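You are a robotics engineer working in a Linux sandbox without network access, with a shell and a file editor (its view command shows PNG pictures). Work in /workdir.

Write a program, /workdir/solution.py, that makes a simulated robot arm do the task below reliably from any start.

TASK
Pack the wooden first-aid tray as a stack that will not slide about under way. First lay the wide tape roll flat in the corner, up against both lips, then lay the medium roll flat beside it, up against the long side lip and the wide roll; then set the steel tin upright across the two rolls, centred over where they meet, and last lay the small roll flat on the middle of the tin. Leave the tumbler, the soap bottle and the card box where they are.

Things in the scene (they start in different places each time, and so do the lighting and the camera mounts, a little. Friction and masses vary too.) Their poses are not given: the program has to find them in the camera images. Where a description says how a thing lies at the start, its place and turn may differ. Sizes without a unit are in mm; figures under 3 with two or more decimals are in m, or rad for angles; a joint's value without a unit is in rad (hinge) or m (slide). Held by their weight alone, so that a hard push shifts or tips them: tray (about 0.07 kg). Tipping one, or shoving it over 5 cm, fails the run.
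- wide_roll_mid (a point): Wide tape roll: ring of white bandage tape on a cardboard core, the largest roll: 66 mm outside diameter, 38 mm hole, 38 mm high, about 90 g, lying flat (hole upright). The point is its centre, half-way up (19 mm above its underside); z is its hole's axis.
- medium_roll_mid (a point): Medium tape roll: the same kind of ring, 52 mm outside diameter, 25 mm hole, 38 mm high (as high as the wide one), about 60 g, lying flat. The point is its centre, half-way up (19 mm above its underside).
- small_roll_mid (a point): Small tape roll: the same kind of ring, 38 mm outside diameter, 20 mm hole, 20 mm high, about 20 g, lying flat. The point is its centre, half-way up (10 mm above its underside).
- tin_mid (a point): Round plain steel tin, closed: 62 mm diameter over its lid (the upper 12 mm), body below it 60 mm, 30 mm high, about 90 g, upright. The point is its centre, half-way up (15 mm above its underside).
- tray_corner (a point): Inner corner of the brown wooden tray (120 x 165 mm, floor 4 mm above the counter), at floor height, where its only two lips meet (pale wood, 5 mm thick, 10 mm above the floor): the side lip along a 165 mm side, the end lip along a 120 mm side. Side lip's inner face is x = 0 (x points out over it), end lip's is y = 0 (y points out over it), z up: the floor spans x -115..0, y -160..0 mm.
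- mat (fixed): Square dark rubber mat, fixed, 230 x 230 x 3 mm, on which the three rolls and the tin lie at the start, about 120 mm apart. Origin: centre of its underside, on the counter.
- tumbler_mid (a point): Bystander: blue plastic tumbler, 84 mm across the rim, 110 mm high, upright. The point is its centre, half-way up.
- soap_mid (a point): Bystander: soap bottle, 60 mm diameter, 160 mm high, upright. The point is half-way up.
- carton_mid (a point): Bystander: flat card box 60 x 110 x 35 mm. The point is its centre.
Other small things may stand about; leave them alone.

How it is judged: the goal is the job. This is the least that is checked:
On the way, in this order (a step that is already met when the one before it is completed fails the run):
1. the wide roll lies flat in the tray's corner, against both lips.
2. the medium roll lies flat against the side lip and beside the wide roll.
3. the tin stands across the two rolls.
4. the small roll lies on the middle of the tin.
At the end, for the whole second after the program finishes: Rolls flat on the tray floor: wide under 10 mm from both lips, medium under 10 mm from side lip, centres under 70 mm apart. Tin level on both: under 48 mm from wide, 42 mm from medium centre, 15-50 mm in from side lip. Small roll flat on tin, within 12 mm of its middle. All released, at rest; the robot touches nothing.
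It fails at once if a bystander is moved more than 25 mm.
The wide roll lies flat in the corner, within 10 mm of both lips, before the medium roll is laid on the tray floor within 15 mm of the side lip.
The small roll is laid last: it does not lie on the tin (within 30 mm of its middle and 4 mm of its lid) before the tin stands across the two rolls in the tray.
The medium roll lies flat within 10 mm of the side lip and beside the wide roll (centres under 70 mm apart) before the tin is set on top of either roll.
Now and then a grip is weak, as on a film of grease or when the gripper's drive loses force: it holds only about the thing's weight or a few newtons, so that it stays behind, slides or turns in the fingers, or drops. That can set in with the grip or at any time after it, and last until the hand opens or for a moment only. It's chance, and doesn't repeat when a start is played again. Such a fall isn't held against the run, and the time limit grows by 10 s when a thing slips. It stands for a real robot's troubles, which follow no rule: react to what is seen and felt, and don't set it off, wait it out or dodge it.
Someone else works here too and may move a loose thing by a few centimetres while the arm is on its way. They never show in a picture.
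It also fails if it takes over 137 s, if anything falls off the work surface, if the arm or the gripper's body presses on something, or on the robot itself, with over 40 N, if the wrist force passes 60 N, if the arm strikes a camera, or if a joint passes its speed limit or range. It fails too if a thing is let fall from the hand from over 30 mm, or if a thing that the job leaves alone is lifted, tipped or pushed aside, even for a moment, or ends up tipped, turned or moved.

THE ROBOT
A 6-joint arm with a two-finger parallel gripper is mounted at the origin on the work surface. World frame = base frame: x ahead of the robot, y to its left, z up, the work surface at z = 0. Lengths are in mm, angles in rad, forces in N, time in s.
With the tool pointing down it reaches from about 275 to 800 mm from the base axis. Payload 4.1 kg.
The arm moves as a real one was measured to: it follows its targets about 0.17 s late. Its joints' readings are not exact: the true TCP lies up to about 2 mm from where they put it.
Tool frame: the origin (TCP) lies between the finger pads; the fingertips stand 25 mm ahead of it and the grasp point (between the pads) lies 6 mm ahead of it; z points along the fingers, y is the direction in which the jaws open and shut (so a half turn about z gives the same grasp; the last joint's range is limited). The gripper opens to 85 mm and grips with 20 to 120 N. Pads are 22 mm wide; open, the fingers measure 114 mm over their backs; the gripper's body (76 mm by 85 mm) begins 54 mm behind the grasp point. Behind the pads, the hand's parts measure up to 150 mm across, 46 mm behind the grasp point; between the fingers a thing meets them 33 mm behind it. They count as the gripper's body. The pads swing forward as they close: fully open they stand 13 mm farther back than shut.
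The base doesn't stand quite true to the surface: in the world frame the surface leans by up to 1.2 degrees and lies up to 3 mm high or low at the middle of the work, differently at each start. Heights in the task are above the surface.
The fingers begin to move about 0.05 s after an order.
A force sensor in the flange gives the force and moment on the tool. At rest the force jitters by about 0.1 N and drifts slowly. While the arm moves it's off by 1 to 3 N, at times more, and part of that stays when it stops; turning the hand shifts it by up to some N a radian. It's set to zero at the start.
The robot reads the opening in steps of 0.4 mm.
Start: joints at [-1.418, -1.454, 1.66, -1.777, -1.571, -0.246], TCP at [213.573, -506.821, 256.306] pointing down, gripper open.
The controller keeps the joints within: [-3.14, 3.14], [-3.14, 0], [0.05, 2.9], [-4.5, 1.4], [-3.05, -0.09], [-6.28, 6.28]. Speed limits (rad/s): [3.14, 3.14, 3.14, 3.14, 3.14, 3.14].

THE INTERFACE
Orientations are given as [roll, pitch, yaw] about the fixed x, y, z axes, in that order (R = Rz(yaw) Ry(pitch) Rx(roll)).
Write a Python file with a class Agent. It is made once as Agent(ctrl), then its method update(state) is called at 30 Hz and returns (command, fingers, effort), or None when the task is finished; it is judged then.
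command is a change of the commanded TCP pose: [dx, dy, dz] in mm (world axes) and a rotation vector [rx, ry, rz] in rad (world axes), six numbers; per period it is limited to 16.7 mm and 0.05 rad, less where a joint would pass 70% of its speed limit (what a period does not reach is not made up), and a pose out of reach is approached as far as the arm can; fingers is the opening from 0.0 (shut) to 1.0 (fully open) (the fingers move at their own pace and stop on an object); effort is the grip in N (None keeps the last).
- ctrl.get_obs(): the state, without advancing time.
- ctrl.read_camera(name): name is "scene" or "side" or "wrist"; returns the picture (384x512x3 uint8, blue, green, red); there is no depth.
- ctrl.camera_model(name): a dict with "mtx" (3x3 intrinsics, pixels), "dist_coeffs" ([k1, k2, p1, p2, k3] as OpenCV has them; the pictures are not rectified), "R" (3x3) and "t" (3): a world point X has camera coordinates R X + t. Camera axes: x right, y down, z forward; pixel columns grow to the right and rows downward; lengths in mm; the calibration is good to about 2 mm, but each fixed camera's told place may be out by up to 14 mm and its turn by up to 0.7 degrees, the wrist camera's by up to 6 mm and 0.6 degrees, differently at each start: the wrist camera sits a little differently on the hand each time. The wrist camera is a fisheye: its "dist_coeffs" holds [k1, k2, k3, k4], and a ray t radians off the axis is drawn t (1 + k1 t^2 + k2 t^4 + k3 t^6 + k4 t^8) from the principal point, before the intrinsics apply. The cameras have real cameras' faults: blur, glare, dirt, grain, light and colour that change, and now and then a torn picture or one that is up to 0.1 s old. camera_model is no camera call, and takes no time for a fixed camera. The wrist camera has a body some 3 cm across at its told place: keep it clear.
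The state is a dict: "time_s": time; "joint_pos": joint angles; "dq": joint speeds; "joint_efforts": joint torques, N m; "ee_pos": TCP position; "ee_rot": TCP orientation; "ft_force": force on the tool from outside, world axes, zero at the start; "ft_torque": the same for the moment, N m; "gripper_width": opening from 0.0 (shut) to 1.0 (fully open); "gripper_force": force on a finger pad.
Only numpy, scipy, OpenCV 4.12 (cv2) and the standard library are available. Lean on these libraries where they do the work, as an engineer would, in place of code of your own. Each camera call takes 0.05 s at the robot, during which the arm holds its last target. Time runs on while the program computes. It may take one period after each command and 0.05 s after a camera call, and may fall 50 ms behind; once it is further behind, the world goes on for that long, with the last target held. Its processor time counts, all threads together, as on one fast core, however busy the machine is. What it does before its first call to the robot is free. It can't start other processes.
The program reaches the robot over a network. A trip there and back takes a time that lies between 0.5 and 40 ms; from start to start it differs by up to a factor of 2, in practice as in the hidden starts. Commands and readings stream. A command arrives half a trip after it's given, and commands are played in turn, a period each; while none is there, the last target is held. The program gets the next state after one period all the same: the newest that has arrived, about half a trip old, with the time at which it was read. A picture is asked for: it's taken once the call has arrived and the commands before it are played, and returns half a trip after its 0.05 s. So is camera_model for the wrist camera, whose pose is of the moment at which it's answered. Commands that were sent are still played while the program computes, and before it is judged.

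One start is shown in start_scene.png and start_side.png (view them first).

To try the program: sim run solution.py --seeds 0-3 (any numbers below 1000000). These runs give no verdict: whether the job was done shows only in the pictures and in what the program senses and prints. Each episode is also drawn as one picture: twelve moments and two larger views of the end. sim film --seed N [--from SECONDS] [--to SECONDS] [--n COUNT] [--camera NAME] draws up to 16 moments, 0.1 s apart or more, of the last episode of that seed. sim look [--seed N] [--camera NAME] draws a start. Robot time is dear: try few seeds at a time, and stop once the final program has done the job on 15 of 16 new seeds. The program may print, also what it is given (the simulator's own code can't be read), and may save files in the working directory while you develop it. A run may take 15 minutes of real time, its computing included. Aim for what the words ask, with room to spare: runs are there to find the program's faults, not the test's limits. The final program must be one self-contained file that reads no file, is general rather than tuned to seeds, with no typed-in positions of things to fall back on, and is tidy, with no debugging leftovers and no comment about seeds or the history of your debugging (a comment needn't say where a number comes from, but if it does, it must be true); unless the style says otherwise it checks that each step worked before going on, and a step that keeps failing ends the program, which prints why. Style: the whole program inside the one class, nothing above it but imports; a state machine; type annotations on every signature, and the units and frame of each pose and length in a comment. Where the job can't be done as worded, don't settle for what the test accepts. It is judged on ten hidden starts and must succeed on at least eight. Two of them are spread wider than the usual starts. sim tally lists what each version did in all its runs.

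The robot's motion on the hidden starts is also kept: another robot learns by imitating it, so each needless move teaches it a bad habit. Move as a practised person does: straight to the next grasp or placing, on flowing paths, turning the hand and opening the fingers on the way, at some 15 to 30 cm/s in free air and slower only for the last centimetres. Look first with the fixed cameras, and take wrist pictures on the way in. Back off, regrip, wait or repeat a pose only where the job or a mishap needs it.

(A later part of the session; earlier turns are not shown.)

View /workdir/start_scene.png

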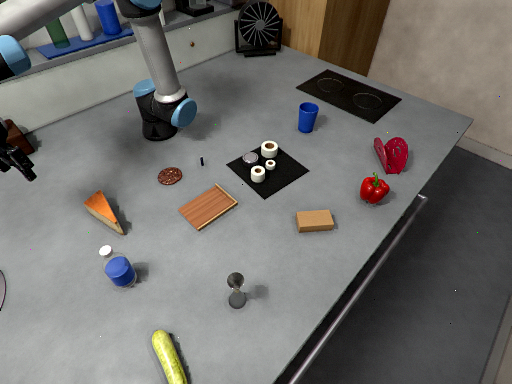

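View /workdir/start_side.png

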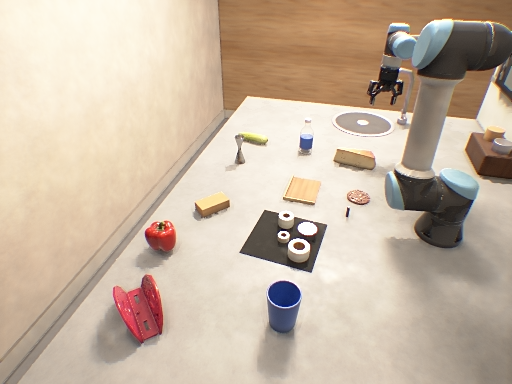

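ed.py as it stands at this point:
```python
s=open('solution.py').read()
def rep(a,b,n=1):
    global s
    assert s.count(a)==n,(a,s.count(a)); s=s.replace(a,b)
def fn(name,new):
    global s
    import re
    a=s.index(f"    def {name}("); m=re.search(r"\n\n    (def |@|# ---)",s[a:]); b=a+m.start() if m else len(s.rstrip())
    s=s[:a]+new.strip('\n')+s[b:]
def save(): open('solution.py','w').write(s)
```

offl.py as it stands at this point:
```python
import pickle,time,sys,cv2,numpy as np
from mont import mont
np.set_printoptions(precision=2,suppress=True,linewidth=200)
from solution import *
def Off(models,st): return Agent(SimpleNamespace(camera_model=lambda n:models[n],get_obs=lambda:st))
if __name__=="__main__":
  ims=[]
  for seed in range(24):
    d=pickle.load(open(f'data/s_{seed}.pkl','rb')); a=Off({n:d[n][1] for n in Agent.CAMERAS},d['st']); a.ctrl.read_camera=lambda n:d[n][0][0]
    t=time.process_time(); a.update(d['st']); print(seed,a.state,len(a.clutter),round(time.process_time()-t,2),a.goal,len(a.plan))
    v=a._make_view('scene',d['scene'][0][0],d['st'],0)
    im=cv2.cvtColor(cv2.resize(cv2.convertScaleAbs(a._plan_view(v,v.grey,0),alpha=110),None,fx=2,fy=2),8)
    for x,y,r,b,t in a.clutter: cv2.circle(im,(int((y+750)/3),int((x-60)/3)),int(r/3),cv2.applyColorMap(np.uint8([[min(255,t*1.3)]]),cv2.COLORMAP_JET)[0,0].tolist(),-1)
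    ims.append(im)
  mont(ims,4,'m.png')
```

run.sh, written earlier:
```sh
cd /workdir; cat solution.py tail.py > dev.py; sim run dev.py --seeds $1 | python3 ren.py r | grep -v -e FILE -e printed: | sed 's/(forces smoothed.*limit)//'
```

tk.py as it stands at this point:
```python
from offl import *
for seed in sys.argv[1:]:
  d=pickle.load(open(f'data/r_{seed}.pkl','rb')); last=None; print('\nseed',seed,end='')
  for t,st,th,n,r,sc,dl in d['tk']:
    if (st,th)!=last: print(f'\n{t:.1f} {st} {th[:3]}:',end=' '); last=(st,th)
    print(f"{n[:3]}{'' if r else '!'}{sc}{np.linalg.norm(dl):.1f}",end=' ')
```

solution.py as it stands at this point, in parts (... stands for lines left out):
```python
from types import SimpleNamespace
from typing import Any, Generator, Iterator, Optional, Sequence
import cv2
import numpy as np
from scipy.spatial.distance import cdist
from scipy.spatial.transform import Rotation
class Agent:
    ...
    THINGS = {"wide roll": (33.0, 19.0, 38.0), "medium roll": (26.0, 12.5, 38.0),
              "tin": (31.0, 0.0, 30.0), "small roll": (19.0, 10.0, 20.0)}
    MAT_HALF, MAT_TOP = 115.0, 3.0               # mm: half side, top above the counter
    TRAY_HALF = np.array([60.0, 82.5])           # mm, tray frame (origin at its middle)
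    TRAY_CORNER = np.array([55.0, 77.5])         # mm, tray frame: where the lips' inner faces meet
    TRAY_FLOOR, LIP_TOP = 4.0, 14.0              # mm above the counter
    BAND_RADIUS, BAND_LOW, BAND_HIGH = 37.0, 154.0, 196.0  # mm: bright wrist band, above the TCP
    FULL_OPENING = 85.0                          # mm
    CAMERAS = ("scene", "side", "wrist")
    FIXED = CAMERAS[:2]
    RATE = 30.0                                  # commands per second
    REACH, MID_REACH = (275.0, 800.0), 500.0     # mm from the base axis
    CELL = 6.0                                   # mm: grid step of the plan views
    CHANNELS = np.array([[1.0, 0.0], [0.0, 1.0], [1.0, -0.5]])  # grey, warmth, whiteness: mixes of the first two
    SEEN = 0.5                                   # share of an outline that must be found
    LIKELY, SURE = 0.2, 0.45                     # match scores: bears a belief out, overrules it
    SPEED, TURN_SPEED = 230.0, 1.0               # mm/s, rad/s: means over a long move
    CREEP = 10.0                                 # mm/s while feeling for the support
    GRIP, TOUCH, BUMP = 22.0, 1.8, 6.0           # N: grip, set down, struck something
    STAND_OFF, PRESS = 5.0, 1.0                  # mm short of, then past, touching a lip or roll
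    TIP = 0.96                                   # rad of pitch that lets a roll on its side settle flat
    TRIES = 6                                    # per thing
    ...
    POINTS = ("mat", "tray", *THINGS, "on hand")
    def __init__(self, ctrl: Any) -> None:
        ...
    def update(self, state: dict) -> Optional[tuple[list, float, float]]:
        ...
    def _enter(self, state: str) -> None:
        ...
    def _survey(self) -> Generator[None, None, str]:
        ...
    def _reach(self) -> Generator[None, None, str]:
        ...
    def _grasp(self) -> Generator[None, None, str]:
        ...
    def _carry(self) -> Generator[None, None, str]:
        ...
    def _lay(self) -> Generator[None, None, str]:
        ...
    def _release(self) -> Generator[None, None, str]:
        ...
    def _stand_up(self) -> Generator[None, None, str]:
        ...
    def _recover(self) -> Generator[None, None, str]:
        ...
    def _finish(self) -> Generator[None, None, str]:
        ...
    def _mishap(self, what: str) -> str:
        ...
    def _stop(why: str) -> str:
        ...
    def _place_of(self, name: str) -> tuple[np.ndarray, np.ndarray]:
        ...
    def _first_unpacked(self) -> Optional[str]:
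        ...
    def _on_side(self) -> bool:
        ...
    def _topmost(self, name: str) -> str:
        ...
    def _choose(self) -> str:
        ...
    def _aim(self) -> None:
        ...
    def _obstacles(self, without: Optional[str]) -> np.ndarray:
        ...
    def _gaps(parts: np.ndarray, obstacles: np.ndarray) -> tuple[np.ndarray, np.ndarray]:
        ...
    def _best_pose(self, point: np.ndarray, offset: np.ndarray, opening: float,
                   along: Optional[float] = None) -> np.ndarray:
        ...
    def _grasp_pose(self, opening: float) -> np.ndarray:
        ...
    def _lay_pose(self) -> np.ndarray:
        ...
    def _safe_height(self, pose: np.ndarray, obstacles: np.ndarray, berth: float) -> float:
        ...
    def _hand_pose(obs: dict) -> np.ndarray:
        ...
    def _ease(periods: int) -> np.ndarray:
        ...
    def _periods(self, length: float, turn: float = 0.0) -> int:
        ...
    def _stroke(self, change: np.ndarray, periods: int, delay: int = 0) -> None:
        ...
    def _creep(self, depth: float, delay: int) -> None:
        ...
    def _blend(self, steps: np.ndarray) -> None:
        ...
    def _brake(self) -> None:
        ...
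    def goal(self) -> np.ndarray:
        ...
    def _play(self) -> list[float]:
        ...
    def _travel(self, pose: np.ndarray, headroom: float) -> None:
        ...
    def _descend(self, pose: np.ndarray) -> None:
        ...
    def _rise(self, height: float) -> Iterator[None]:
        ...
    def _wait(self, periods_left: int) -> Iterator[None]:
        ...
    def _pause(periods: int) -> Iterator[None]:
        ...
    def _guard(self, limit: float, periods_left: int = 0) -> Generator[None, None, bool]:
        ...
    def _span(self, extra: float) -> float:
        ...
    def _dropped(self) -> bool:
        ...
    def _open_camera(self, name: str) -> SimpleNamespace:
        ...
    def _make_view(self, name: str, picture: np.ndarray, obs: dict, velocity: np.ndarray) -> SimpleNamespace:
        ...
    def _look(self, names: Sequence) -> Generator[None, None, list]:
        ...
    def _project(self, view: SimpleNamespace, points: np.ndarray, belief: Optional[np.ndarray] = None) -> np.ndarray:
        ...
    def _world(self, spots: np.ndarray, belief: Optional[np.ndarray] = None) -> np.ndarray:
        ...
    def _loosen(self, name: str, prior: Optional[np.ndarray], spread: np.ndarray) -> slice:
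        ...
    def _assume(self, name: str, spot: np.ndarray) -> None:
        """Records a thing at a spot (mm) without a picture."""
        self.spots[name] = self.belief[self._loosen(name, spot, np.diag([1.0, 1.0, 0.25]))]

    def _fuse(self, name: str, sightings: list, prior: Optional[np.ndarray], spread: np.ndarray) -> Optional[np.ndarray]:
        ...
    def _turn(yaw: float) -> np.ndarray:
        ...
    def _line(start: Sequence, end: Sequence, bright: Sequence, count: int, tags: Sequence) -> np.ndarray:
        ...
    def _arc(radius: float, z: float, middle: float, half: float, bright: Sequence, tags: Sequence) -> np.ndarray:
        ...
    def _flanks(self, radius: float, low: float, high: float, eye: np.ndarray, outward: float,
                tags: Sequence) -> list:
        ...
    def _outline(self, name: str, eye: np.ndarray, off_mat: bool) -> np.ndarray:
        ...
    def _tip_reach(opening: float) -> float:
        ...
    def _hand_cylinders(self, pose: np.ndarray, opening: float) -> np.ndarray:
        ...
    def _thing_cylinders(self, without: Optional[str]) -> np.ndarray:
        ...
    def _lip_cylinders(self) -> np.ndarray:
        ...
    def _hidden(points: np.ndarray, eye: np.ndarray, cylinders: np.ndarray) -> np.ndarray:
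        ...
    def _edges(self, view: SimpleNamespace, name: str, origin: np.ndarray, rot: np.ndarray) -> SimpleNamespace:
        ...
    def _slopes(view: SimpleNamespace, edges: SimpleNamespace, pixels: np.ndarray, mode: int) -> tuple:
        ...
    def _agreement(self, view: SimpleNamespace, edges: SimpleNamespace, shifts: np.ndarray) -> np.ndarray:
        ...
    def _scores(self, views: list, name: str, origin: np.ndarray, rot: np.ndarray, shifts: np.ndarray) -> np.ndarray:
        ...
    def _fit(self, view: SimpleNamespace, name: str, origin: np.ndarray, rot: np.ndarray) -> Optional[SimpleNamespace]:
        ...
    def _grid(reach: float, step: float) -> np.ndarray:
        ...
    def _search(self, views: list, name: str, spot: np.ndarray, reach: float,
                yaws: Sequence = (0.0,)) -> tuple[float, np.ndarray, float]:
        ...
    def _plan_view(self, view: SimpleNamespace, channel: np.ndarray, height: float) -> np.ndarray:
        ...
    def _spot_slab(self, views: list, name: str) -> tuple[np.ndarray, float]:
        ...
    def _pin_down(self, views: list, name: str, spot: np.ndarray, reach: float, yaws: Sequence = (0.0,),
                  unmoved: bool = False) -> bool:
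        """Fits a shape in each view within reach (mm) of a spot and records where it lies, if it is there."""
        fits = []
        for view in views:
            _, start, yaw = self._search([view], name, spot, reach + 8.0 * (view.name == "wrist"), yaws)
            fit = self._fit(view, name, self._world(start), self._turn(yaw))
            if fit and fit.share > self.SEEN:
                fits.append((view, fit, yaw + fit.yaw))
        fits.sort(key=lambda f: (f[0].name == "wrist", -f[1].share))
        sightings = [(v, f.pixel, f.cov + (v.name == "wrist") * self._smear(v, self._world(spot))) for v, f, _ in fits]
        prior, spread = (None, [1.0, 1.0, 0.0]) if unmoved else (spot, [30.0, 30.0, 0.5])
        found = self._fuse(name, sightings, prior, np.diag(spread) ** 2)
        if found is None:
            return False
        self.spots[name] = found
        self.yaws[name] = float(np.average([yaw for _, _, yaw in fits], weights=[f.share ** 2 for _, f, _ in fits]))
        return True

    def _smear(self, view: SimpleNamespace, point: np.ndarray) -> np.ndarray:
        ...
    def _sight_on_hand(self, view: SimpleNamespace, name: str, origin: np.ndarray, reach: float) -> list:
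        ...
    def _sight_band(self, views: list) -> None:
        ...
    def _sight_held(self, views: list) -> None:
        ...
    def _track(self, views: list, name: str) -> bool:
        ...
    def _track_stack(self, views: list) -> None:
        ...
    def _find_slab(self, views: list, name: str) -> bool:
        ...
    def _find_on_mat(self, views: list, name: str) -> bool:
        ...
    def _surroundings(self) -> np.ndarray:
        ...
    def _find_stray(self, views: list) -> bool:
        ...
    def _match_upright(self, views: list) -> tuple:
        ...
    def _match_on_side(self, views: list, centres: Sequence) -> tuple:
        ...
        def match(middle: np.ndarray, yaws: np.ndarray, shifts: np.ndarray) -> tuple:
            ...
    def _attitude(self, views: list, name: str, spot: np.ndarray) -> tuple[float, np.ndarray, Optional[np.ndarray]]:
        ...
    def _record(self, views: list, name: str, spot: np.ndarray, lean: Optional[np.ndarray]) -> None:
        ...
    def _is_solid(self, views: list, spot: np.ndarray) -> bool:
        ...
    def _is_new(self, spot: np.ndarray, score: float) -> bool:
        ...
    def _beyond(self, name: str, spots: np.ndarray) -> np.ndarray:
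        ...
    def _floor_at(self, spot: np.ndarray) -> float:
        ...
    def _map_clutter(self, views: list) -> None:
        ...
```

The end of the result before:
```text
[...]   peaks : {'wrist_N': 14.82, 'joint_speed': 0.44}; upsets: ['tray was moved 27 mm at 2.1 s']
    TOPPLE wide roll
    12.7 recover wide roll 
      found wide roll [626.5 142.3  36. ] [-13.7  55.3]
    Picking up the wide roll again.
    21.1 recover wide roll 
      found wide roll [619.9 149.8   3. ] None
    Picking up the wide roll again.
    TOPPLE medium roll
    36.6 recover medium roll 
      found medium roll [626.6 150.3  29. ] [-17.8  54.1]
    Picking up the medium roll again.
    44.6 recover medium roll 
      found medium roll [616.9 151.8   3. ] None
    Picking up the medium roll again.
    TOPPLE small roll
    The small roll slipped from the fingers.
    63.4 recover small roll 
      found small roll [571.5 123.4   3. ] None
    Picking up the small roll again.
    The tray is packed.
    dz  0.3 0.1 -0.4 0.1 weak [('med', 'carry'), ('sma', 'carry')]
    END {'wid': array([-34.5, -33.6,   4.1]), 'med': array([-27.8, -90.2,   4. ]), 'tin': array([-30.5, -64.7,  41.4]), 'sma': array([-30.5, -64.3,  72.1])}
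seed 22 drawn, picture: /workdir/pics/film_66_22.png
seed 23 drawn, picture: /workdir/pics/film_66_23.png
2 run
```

```bash
cd /workdir; python3 - <<'E'
from ed import *
rep("(spot, [30.0, 30.0, 0.5])","(spot, [30.0, 30.0, 0.0])");rep("np.diag([1.0, 1.0, 0.25])","np.diag([1.0, 1.0, 0.0])");rep("0.18 ** 2","0.22 ** 2");save()
E
bash run.sh 24-27; cat > sp.py <<'E'
from offl import *
o=[]
for seed in sys.argv[1:]:
  d=pickle.load(open(f'data/r_{seed}.pkl','rb')); T=np.array([t[0]['time_s'] for t in d['tr']]);P=np.array([t[0]['ee_pos'] for t in d['tr']]);W=np.array([t[0]['gripper_width'] for t in d['tr']]);Y=np.array([t[1][3] for t in d['tr']])
  k=np.r_[True,np.diff(T)>0];T,P,W,Y=T[k],P[k],W[k],Y[k];V=np.r_[0,np.linalg.norm(np.diff(P,axis=0),axis=1)/np.diff(T)]
  im=np.full((380,1900,3),255,np.uint8); im[370::-100]=200
  for y,c in((V,(0,0,255)),(P[:,2],(255,0,0)),(W*85,(0,150,0)),(Y*50+350,(0,0,0))): cv2.polylines(im,[np.c_[T*50,370-y].astype(np.int32)],False,c,1,cv2.LINE_AA)
  o.append(im)
mont(o,1,'m.png')
E
python3 sp.py 24 25 26 27; python3 - <<'E'
from offl import *
for s,t in((2,7.0),(3,5.6),(8,2.8),(9,6.1),(13,5.8),(16,2.9),(18,6.0),(20,5.7),(23,2.1)):
    d=pickle.load(open(f'data/r_{s}.pkl','rb')); p=min(d['tr'],key=lambda x:abs(x[0]['time_s']-t))[0]['ee_pos']; c=d['views'][2][6][24:27]; print(s,(p-c),np.linalg.norm(p-c).round())
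E
sed -n 1,420p solution.py
```

View /workdir/m.png

```text
seed 24: ran (36.48 s, 0.78 s of it while the program computed)
  peaks : {'wrist_N': 14.02, 'joint_speed': 0.22}; upsets: ['tray was moved 35 mm at 5.5 s']
    The tray is packed.
    dz  0.4 -0.3 -0.0 1.1 weak []
    END {'wid': array([-33. , -33.5,   4. ]), 'med': array([-26.8, -91.2,   4. ]), 'tin': array([-28.8, -64.4,  42. ]), 'sma': array([-28.8, -65. ,  72. ])}
seed 25: ran (31.29 s, 0.75 s of it while the program computed)
  peaks : {'wrist_N': 12.37, 'joint_speed': 0.24}
    The tray is packed.
    dz  -0.5 -0.2 -0.3 -0.2 weak []
    END {'wid': array([-32.9, -34.9,   4. ]), 'med': array([-25.5, -92.9,   4. ]), 'tin': array([-29.1, -66.1,  42. ]), 'sma': array([-28.9, -66.4,  72. ])}
seed 26: ran (39.86 s, 0.89 s of it while the program computed)
  peaks : {'wrist_N': 16.05, 'joint_speed': 0.24}
    The small roll slipped from the fingers.
    30.8 recover small roll 
      found small roll [455.6 227.9   3. ] None
    Picking up the small roll again.
    The tray is packed.
    dz  -1.5 0.2 -0.6 0.5 weak [('sma', 'carry')]
    END {'wid': array([-33.9, -33.4,   4. ]), 'med': array([-27.1, -89.5,   4. ]), 'tin': array([-29.6, -64.2,  42. ]), 'sma': array([-30. , -65.1,  72. ])}
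seed 27: ran (34.73 s, 0.82 s of it while the program computed)
  peaks : {'wrist_N': 10.99, 'joint_speed': 0.37}; upsets: ['tray was moved 32 mm at 6.4 s']
    The tray is packed.
    dz  2.0 0.7 0.1 -0.1 weak []
    END {'wid': array([-33.4, -33.8,   4. ]), 'med': array([-27.8, -93. ,   4. ]), 'tin': array([-29.6, -66.1,  42. ]), 'sma': array([-29.6, -65.3,  72. ])}
seed 24 drawn, picture: /workdir/pics/film_70_24.png
seed 25 drawn, picture: /workdir/pics/film_70_25.png
seed 26 drawn, picture: /workdir/pics/film_70_26.png
seed 27 drawn, picture: /workdir/pics/film_70_27.png
4 run
2 [ 48.17 172.05  77.33] 195.0
3 [ -10.4  -287.87   79.84] 299.0
8 [-133.88   39.5   162.35] 214.0
9 [  44.24 -209.25   93.22] 233.0
13 [  18.35 -269.55   84.6 ] 283.0
16 [ -19.9  -260.86  130.17] 292.0
18 [ 102.85 -183.08   86.74] 227.0
20 [  24.23 -262.7    96.7 ] 281.0
23 [-140.29 -153.13  225.01] 306.0
from types import SimpleNamespace
from typing import Any, Generator, Iterator, Optional, Sequence

import cv2
import numpy as np
from scipy.spatial.distance import cdist
from scipy.spatial.transform import Rotation


class Agent:
    """Packs the first-aid tray: wide roll, medium roll, tin, small roll.

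    Lengths are in mm, angles in rad, forces in N and times in s. Positions are in the world
    (base) frame unless a comment says otherwise. A hand pose is [x, y, z, yaw] of the TCP with
    the tool pointing down. A spot is [x, y, h] of the middle of a thing's underside: x and y in
    the world frame, h above the counter.
    """

    # The things, in packing order: outer radius, hole radius, height (mm).
    THINGS = {"wide roll": (33.0, 19.0, 38.0), "medium roll": (26.0, 12.5, 38.0),
              "tin": (31.0, 0.0, 30.0), "small roll": (19.0, 10.0, 20.0)}
    MAT_HALF, MAT_TOP = 115.0, 3.0               # mm: half side, top above the counter
    TRAY_HALF = np.array([60.0, 82.5])           # mm, tray frame (origin at its middle)
    TRAY_CORNER = np.array([55.0, 77.5])         # mm, tray frame: where the lips' inner faces meet
    TRAY_FLOOR, LIP_TOP = 4.0, 14.0              # mm above the counter
    BAND_RADIUS, BAND_LOW, BAND_HIGH = 37.0, 154.0, 196.0  # mm: bright wrist band, above the TCP
    FULL_OPENING = 85.0                          # mm
    CAMERAS = ("scene", "side", "wrist")
    FIXED = CAMERAS[:2]
    RATE = 30.0                                  # commands per second
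    REACH, MID_REACH = (275.0, 800.0), 500.0     # mm from the base axis
    CELL = 6.0                                   # mm: grid step of the plan views
    CHANNELS = np.array([[1.0, 0.0], [0.0, 1.0], [1.0, -0.5]])  # grey, warmth, whiteness: mixes of the first two
    SEEN = 0.5                                   # share of an outline that must be found
    LIKELY, SURE = 0.2, 0.45                     # match scores: bears a belief out, overrules it
    SPEED, TURN_SPEED = 230.0, 1.0               # mm/s, rad/s: means over a long move
    CREEP = 10.0                                 # mm/s while feeling for the support
    GRIP, TOUCH, BUMP = 22.0, 1.8, 6.0           # N: grip, set down, struck something
    STAND_OFF, PRESS = 5.0, 1.0                  # mm short of, then past, touching a lip or roll
    TIP = 0.96                                   # rad of pitch that lets a roll on its side settle flat
    TRIES = 6                                    # per thing
    # Points in the filter; they follow the cameras' errors (3 x 6) and the counter plane (3).
    POINTS = ("mat", "tray", *THINGS, "on hand")

    def __init__(self, ctrl: Any) -> None:
        cv2.setNumThreads(1)
        # Spots (mm) of the plan views' cells.
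        ticks = np.arange(60.0, 930.0, self.CELL), np.arange(-750.0, 750.0, self.CELL)
        self.area = np.stack(np.meshgrid(*ticks, [0.0], indexing="ij"), -1)[:, :, 0]
        # Filter state: each camera's shift (mm) and turn (rad) in its own frame, the counter's
        # level (mm) and slopes, then the points (mm).
        spread = np.r_[np.repeat([6.0, 0.005, 6.0, 0.005, 3.0, 0.005], 3), 2.0, 0.01, 0.01,
                       np.ones(3 * len(self.POINTS))]
        self.belief, self.belief_cov = np.zeros(len(spread)), np.diag(spread ** 2)
        self.spots: dict[str, np.ndarray] = {}   # spots (mm) of what is located: views into the belief
        self.yaws: dict[str, float] = {}         # rad, world
        self.leans: dict[str, np.ndarray] = {}   # rotations (world) of the things that do not lie flat
        self.homes: dict[str, np.ndarray] = {}   # spots (mm) on the mat where the things were found
        self.clutter = np.zeros((0, 5))          # cylinders [x, y, radius, bottom, top], mm, world
        self.first_views: list = []              # the fixed cameras' views at the start
        self.ctrl = ctrl
        self.obs = ctrl.get_obs()
        self.cameras = {name: self._open_camera(name) for name in self.CAMERAS}
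        self.pose = self._hand_pose(self.obs)    # hand pose last commanded
        self.home_yaw = self.pose[3]             # rad, world
        self.pitch = 0.0                         # rad about the jaws' axis, commanded; only to stand a roll up
        self.plan = np.zeros((0, 5))             # changes of hand pose and pitch still to command, one a period
        self.opening = self.FULL_OPENING         # mm, commanded
        self.thing = "wide roll"                 # the one being packed
        self.held: Optional[np.ndarray] = None   # its underside from the TCP, mm, axes turned by the hand's yaw
        self.target = np.zeros(3)                # spot (mm) it is to be laid on
        self.push = np.zeros(3)                  # world shift that closes its side gaps by 1 mm each
        self.tries = dict.fromkeys(self.THINGS, 0)
        self.states = {"survey": self._survey, "reach": self._reach, "grasp": self._grasp, "carry": self._carry,
                       "lay": self._lay, "release": self._release, "recover": self._recover,
                       "stand up": self._stand_up, "finish": self._finish}
        self.state = "survey"
        self.activity = self._survey()

    def update(self, state: dict) -> Optional[tuple[list, float, float]]:
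        """Runs the state machine for a period. A state yields once a period and returns the next state."""
        self.obs = state
        if self._dropped():
            self._enter(self._mishap("slipped from the fingers"))
        while self.state != "end":
            try:
                next(self.activity)
            except StopIteration as result:
                self._enter(result.value)
            else:
                return self._play(), self.opening / self.FULL_OPENING, self.GRIP
        return None

    def _enter(self, state: str) -> None:
        self.state = state
        if state != "end":
            self.activity = self.states[state]()

    # ------------------------------------------------------------------ states

    def _survey(self) -> Generator[None, None, str]:
        """Finds the mat, the tray, the things and whatever else stands about, with the fixed cameras."""
        for _ in range(self.TRIES):
            self.spots.clear()
            views = yield from self._look(self.FIXED)
            if (all(self._find_slab(views, name) for name in ("mat", "tray")) and
                    all(self._find_on_mat(views, name) for name in sorted(self.THINGS, key="tin".__eq__))):
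                self._map_clutter(views)
                self.first_views = views
                self.homes = {name: self.spots[name].copy() for name in self.THINGS}
                return "reach"
        return self._stop("cannot find the " + next(name for name in self.POINTS if name not in self.spots))

    def _reach(self) -> Generator[None, None, str]:
        """Brings the open hand over the thing and checks on the way in that it is still there."""
        self.tries[self.thing] += 1
        if self.tries[self.thing] > self.TRIES:
            return self._stop(f"the {self.thing} is not packed after {self.TRIES} tries")
        opening = self._span(22.0)
        self._travel(self._grasp_pose(opening), 22.0)
        yield from self._wait(24)
        self.opening = opening
        yield from self._wait(12)
        views = yield from self._look(self.CAMERAS[::-1])
        self._sight_band(views)
        if not self._track(views, self.thing):
            return self._mishap("is no longer where it was")
        for name in self.THINGS:
            if name != self.thing and np.linalg.norm(self.spots[name] - self.spots[self.thing]) < 130.0:
                yield
                self._track(views[1:], name)
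        return "grasp"

    def _grasp(self) -> Generator[None, None, str]:
        """Comes down round the thing, closes, and checks the width between the pads."""
        self._descend(self._grasp_pose(self.opening))
        if (yield from self._guard(self.BUMP)):
            return self._mishap("was not clear for the fingers")
        yield from self._pause(3)
        self.opening = self._span(-10.0)  # no farther, so that empty fingers cannot shut over a dropped thing
        yield from self._pause(2)
        self._sight_band((yield from self._look(self.FIXED)))
        for _ in range(30):
            before = self.obs["gripper_width"]
            yield from self._pause(2)
            if abs(self.obs["gripper_width"] - before) < 0.003:
                break
        if abs(self.obs["gripper_width"] * self.FULL_OPENING - self._span(0.0)) > 5.0:
            return self._mishap("is not between the pads")
        underside = self._world(self.spots.pop(self.thing)) - self.obs["ee_pos"]
        self.held = self._turn(-self.pose[3]) @ underside * [1, 0, 1]
        if self.thing in self.leans:  # its lowest edge will touch first
            self.held = np.r_[0, 0, underside[2] - self.THINGS[self.thing][0] * np.hypot(*self.leans[self.thing][:2, 2])]
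        return "stand up" if self._on_side() else "carry"

    def _carry(self) -> Generator[None, None, str]:
        """Carries the thing over its place; looks at the stack and at how the thing sits in the hand."""
        self._aim()
        self._travel(self._lay_pose(), 14.0)
        yield from self._wait(10)
        views = yield from self._look(self.FIXED)
        self._sight_band(views)
        if self.thing not in self.leans:
            self._sight_held(views)
        yield
        self._track_stack(views)
        target = self.target
        self._aim()
        return "lay" if np.linalg.norm(self.target - target) < 50.0 else "carry"

    def _lay(self) -> Generator[None, None, str]:
        """Lowers the thing, eases it against what it is to touch, and feels for its support."""
        pose = self._lay_pose()
        self._descend(pose + [0, 0, 14.0, 0])
        self._stroke(np.array([0, 0, -9.5, 0]), 17, max(len(self.plan) - 9, 0))
        if not (yield from self._guard(self.BUMP, 4)):
            if self.push.any():
                self._stroke(np.r_[(self.STAND_OFF + self.PRESS) * self.push, 0.0], 10)
            # In a weak grip the thing slides instead of pushing back, so the depth is bounded as well.
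            self._creep(8.5, 6 if self.push.any() else 2)
            yield from self._guard(self.TOUCH)
        early = self.goal[2] - pose[2]
        if early < 3.5 or self.target is self.homes[self.thing]:
            return "release"
        self.tries[self.thing] += 1
        if self.tries[self.thing] > self.TRIES:
            return self._stop(f"the {self.thing} keeps touching down too high")
        print(f"The {self.thing} touched down {early:.0f} mm high; setting it down on the mat for a fresh grip.")
        self.leans[self.thing] = np.eye(3)
        self.held[2] -= min(early, 15.0) - 3.0
        return "carry"

    def _release(self) -> Generator[None, None, str]:
        """Opens the fingers, checks where the thing lies, and chooses what to pack next."""
        if self.target is self.homes[self.thing]:
            return "recover"
        self.opening, self.held = self._span(14.0), None
        self._assume(self.thing, self.target + self.PRESS * self.push)
        yield from self._pause(5)
        views = yield from self._look(self.FIXED)
        self._sight_band(views)
        self._track_stack(views)
        return self._choose() if self._track(views, self.thing) else self._mishap("is not seen where it was laid")

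    def _stand_up(self) -> Generator[None, None, str]:
        """Takes a roll that lay on its side to a free part of the mat and sets it down tipped towards flat."""
        radius, _, height = self.THINGS[self.thing]
        bearing = np.arctan2(*self.spots["mat"][1::-1])
        yaw = bearing + np.copysign(np.pi / 2, bearing)  # the hand leans towards the middle of the counter
        under_hand = np.linspace(20.0, -110.0, 8)[:, None] * self._turn(yaw)[:, 0]
        spots = self.spots["mat"] + self._grid(75.0, 25.0) + [0, 0, self.MAT_TOP]
        others = self._thing_cylinders(self.thing)
        point = self._world(max(spots, key=lambda s: (cdist((s + under_hand)[:, :2], others[:, :2]) - others[:, 2])
                                .min(initial=70.0) - 0.05 * np.linalg.norm(s - self.spots["mat"])))
        self._travel(np.r_[point - self.held, yaw], 30.0)
        yield from self._wait(12)
        self._stroke(np.array([0, 0, 0, 0, -self.TIP]), self._periods(0.0, self.TIP))
        yield from self._wait(8)
        touch = point[2] - self.held[2] * np.cos(self.TIP) + height / 2 * np.sin(self.TIP)  # TCP height, mm
        self._descend(np.r_[point[:2], touch + 8.0, yaw])
        if not (yield from self._guard(self.BUMP)):
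            self._creep(13.0, 0)
            yield from self._guard(self.TOUCH)
        return "recover"

    def _recover(self) -> Generator[None, None, str]:
        """Lets go, lifts the hand clear, and looks afresh for everything."""
        self._brake()
        self.opening, self.held = self._span(22.0), None
        self.spots.pop(self.thing, None)
        self.leans.pop(self.thing, None)
        yield from self._pause(4 if self.obs["gripper_force"] > 5.0 else 0)
        for height in (150.0, 150.0, 230.0, 230.0):
            yield from self._rise(height)
            views = yield from self._look(self.FIXED)
            self._track_stack(views)
            for name in self.THINGS:
                if name != self.thing and self._topmost(name) == name:
                    self._track(views, name)
                    score, spot, lean = self._attitude(views, name, self.spots[name])
                    if score > self.SURE + 0.1 and (lean is not None or name in self.leans):
                        self._record(views, name, spot, lean)
            if self._find_stray(views):
                return self._choose()
        return self._stop(f"the {self.thing} cannot be found in a position to be picked up")

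    def _finish(self) -> Generator[None, None, str]:
        """Lifts the hand off the stack and checks the whole of it."""
        yield from self._rise(self._world(self.spots["small roll"])[2] + 100.0)
        views = yield from self._look(self.FIXED)
        self._track_stack(views)
        if not self._track(views, self.thing):
            return self._mishap("is not where it was laid")
        if self._choose() != "finish":
            return "reach"
        print("The tray is packed.")
        return "end"

    def _mishap(self, what: str) -> str:
        print(f"The {self.thing} {what}.")
        return "recover"

    @staticmethod
    def _stop(why: str) -> str:
        print(f"Stopped: {why}.")
        return "end"

    # ------------------------------------------------------------------ the stack

    def _place_of(self, name: str) -> tuple[np.ndarray, np.ndarray]:
        """The spot (mm) where a thing belongs, and the world shift that closes its side gaps by 1 mm each."""
        radius, rot = self.THINGS[name][0], self._turn(self.yaws["tray"])
        corner = self.spots["tray"] * [1, 1, 0] + rot @ np.r_[self.TRAY_CORNER, self.TRAY_FLOOR]
        if name == "wide roll":
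            return corner - rot @ [radius, radius, 0], rot @ [1, 1, 0]
        wide, (wide_radius, _, roll_height) = self.spots["wide roll"], self.THINGS["wide roll"]
        if name == "medium roll":
            x, y, _ = rot.T @ (wide - corner)
            beside = y - np.sqrt((wide_radius + radius) ** 2 - (x + radius) ** 2)
            return corner + rot @ [-radius, beside, 0], rot @ [1, 1, 0]
        if name == "tin":
            share = wide_radius / (wide_radius + self.THINGS["medium roll"][0])
            meeting = wide + share * (self.spots["medium roll"] - wide)
            return np.r_[meeting[:2], self.TRAY_FLOOR + roll_height], np.zeros(3)
        return np.r_[self.spots["tin"][:2], self.TRAY_FLOOR + roll_height + self.THINGS["tin"][2]], np.zeros(3)

    def _first_unpacked(self) -> Optional[str]:
        """The first thing, in packing order, that is not where it belongs."""
        return next((name for name in self.THINGS if name not in self.spots or name in self.leans or
                     np.linalg.norm(self.spots[name] - self._place_of(name)[0]) > 6.0), None)

    def _on_side(self) -> bool:
        return self.thing in self.leans and self.leans[self.thing][2, 2] < 0.5

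    def _topmost(self, name: str) -> str:
        """The uppermost thing of those that lie on a thing, or that thing itself."""
        for other in sorted(self.THINGS.keys() & self.spots.keys(), key=lambda n: self.spots[n][2]):
            *apart, higher = self.spots[other] - self.spots[name]
            if higher > 18.0 and np.hypot(*apart) < self.THINGS[name][0] + self.THINGS[other][0] - 5.0:
                name = other
        return name

    def _choose(self) -> str:
        """Takes on the first thing that is not packed, or what lies on it; returns the next state."""
        name = self._first_unpacked()
        if name is None:
            return "finish"
        self.thing = self._topmost(name)
        if self.tries[self.thing]:
            print(f"Picking up the {self.thing} again.")
        return "reach"

    def _aim(self) -> None:
        """Sets where the held thing goes: its place, or the mat if it is askew or the stack needs mending."""
        ready = self._first_unpacked() == self.thing and self.thing not in self.leans
        self.target, self.push = self._place_of(self.thing) if ready else (self.homes[self.thing], np.zeros(3))

    # ------------------------------------------------------------------ planning

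    def _obstacles(self, without: Optional[str]) -> np.ndarray:
        """The things, but for one, and the tray's lips as cylinders (mm, world)."""
        return np.vstack([self._thing_cylinders(without), self._lip_cylinders()])

    @staticmethod
    def _gaps(parts: np.ndarray, obstacles: np.ndarray) -> tuple[np.ndarray, np.ndarray]:
        """Sideways gap and height over the top (mm) of each cylinder in parts to each in obstacles."""
        return (cdist(parts[:, :2], obstacles[:, :2]) - parts[:, 2:3] - obstacles[:, 2],
                parts[:, 3:4] - obstacles[:, 4])

    def _best_pose(self, point: np.ndarray, offset: np.ndarray, opening: float,
                   along: Optional[float] = None) -> np.ndarray:
        """Hand pose that puts offset (mm, hand's axes) on point (mm, world) at an opening (mm).

        Its yaw keeps clear of the neighbours, turns little, and keeps the fingers out of the cameras' way;
        given along (rad, world), the pads lie in that direction.
        """
        obstacles = self._obstacles(self.thing)
        clutter = self.clutter[np.hypot(*(self.clutter[:, :2] - point[:2]).T) < self.clutter[:, 2] + 120.0]
        bearings = np.array([np.arctan2(*(self.cameras[name].centre - point)[1::-1]) for name in self.FIXED])
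        yaws = self.goal[3] + np.linspace(-np.pi, np.pi, 49) if along is None else along + np.pi * np.arange(-3, 3)
        poses = [np.r_[point - self._turn(yaw) @ offset, yaw] for yaw in yaws[np.abs(yaws - self.home_yaw) < np.pi]]
        costs = []
        for pose in poses:
            parts = self._hand_cylinders(pose, opening)
            tight = 9.0 - np.maximum(*self._gaps(parts, obstacles) * np.array([1, 3])[:, None, None]).min(initial=9.0)
            near = 20.0 - np.maximum(*self._gaps(parts, clutter)).min(initial=20.0)
            costs.append(tight ** 2 + 0.1 * near ** 2 + 8.0 * abs(pose[3] - self.goal[3]) +
                         4.0 * (np.sin(pose[3] - bearings) ** 8).sum())
        return poses[int(np.argmin(costs))]

    def _grasp_pose(self, opening: float) -> np.ndarray:
        """Hand pose for gripping the thing at an opening (mm). The big rolls are held high, clear of the lips."""
        point, height = self._world(self.spots[self.thing]), self.THINGS[self.thing][2]
        axis, to_tips = self.leans.get(self.thing, np.eye(3))[:, 2], np.array([0, 0, -self._tip_reach(self._span(0.0))])
        if self._on_side():
            return self._best_pose(point + axis * height / 2 - [0, 0, 8.0], to_tips, opening, np.arctan2(*axis[1::-1]))
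        tips = 15.0 if self.thing in ("wide roll", "medium roll") else 5.0  # mm above the underside
        return self._best_pose(point + np.r_[0.6 * height * axis[:2], tips], to_tips, opening)

    def _lay_pose(self) -> np.ndarray:
        """Hand pose that has the held thing on its target, standing off from what it is to touch."""
        return self._best_pose(self._world(self.target) - self.STAND_OFF * self.push, self.held,
                               self._span(8.0))

    def _safe_height(self, pose: np.ndarray, obstacles: np.ndarray, berth: float) -> float:
        """TCP height (mm) at which the hand and its load just pass over all that is within berth (mm)."""
        radius = self.THINGS[self.thing][0]
        obstacles = obstacles[np.hypot(*(obstacles[:, :2] - pose[:2]).T) < obstacles[:, 2] + 120.0]
        parts = self._hand_cylinders(pose * [1, 1, 0, 1], max(self.opening, 2 * radius))
        lowest = -25.0 if self.held is None else self.held[2]
        sideways, above = self._gaps(np.vstack([parts, [*pose[:2], radius, lowest, 0.0]]), obstacles)
        return float(-above[sideways < berth].min(initial=lowest - self._world(pose[:3] * [1, 1, 0])[2]))

    # ------------------------------------------------------------------ motion

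    @staticmethod
    def _hand_pose(obs: dict) -> np.ndarray:
        return np.r_[obs["ee_pos"], obs["ee_rot"][2]]

    @staticmethod
    def _ease(periods: int) -> np.ndarray:
        """Share of a stroke that is done after 0, 1, ... periods."""
        time = np.linspace(0.0, 1.0, periods + 1)
        return time ** 2 * (3 - 2 * time)

    def _periods(self, length: float, turn: float = 0.0) -> int:
        """Periods for a stroke of a length (mm) and a turn (rad)."""
        return round(self.RATE * (0.3 + max(abs(length) / self.SPEED, abs(turn) / self.TURN_SPEED)))

    def _stroke(self, change: np.ndarray, periods: int, delay: int = 0) -> None:
        """Adds a smooth change of hand pose, starting in delay periods, to the motion under way."""
        self._blend(np.r_[np.zeros(delay), np.diff(self._ease(periods))][:, None] * change)

    def _creep(self, depth: float, delay: int) -> None:
        """Adds a slow, steady descent by depth (mm), starting in delay periods."""
        going = np.r_[np.zeros(delay), np.ones(round(depth * self.RATE / self.CREEP))]
        self._blend(going[:, None] * [0.0, 0.0, -self.CREEP / self.RATE, 0.0])

    def _blend(self, steps: np.ndarray) -> None:
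        """Adds changes of hand pose (and of pitch, if there is a fifth column), one a period, to the plan."""
        plan = np.zeros((max(len(steps), len(self.plan)), 5))
        plan[:len(steps), :steps.shape[1]] = steps
        plan[:len(self.plan)] += self.plan
        self.plan = plan

    def _brake(self) -> None:
        """Replaces the plan by a stop: smooth sideways, but taking back at once any descent not yet made."""
        self.plan = np.linspace(1.0, 0.0, 6)[:, None] * self.plan[:1].sum(0) * [1, 1, 0, 1, 0]
        pending = max(self.obs["ee_pos"][2] - self.pose[2], 0.0)
        self.plan[:, 2] = np.diff(np.minimum(10.0 * np.arange(7), pending))

    @property
    def goal(self) -> np.ndarray:
        """Hand pose at the end of the plan."""
        return self.pose + self.plan.sum(0)[:4]

    def _play(self) -> list[float]:
        """Takes this period's step off the plan: a shift (mm) and a rotation vector (rad), world axes."""
        step, self.plan = self.plan[:1].sum(0), self.plan[1:]
        before = Rotation.from_euler("ZY", [self.pose[3], self.pitch])
```

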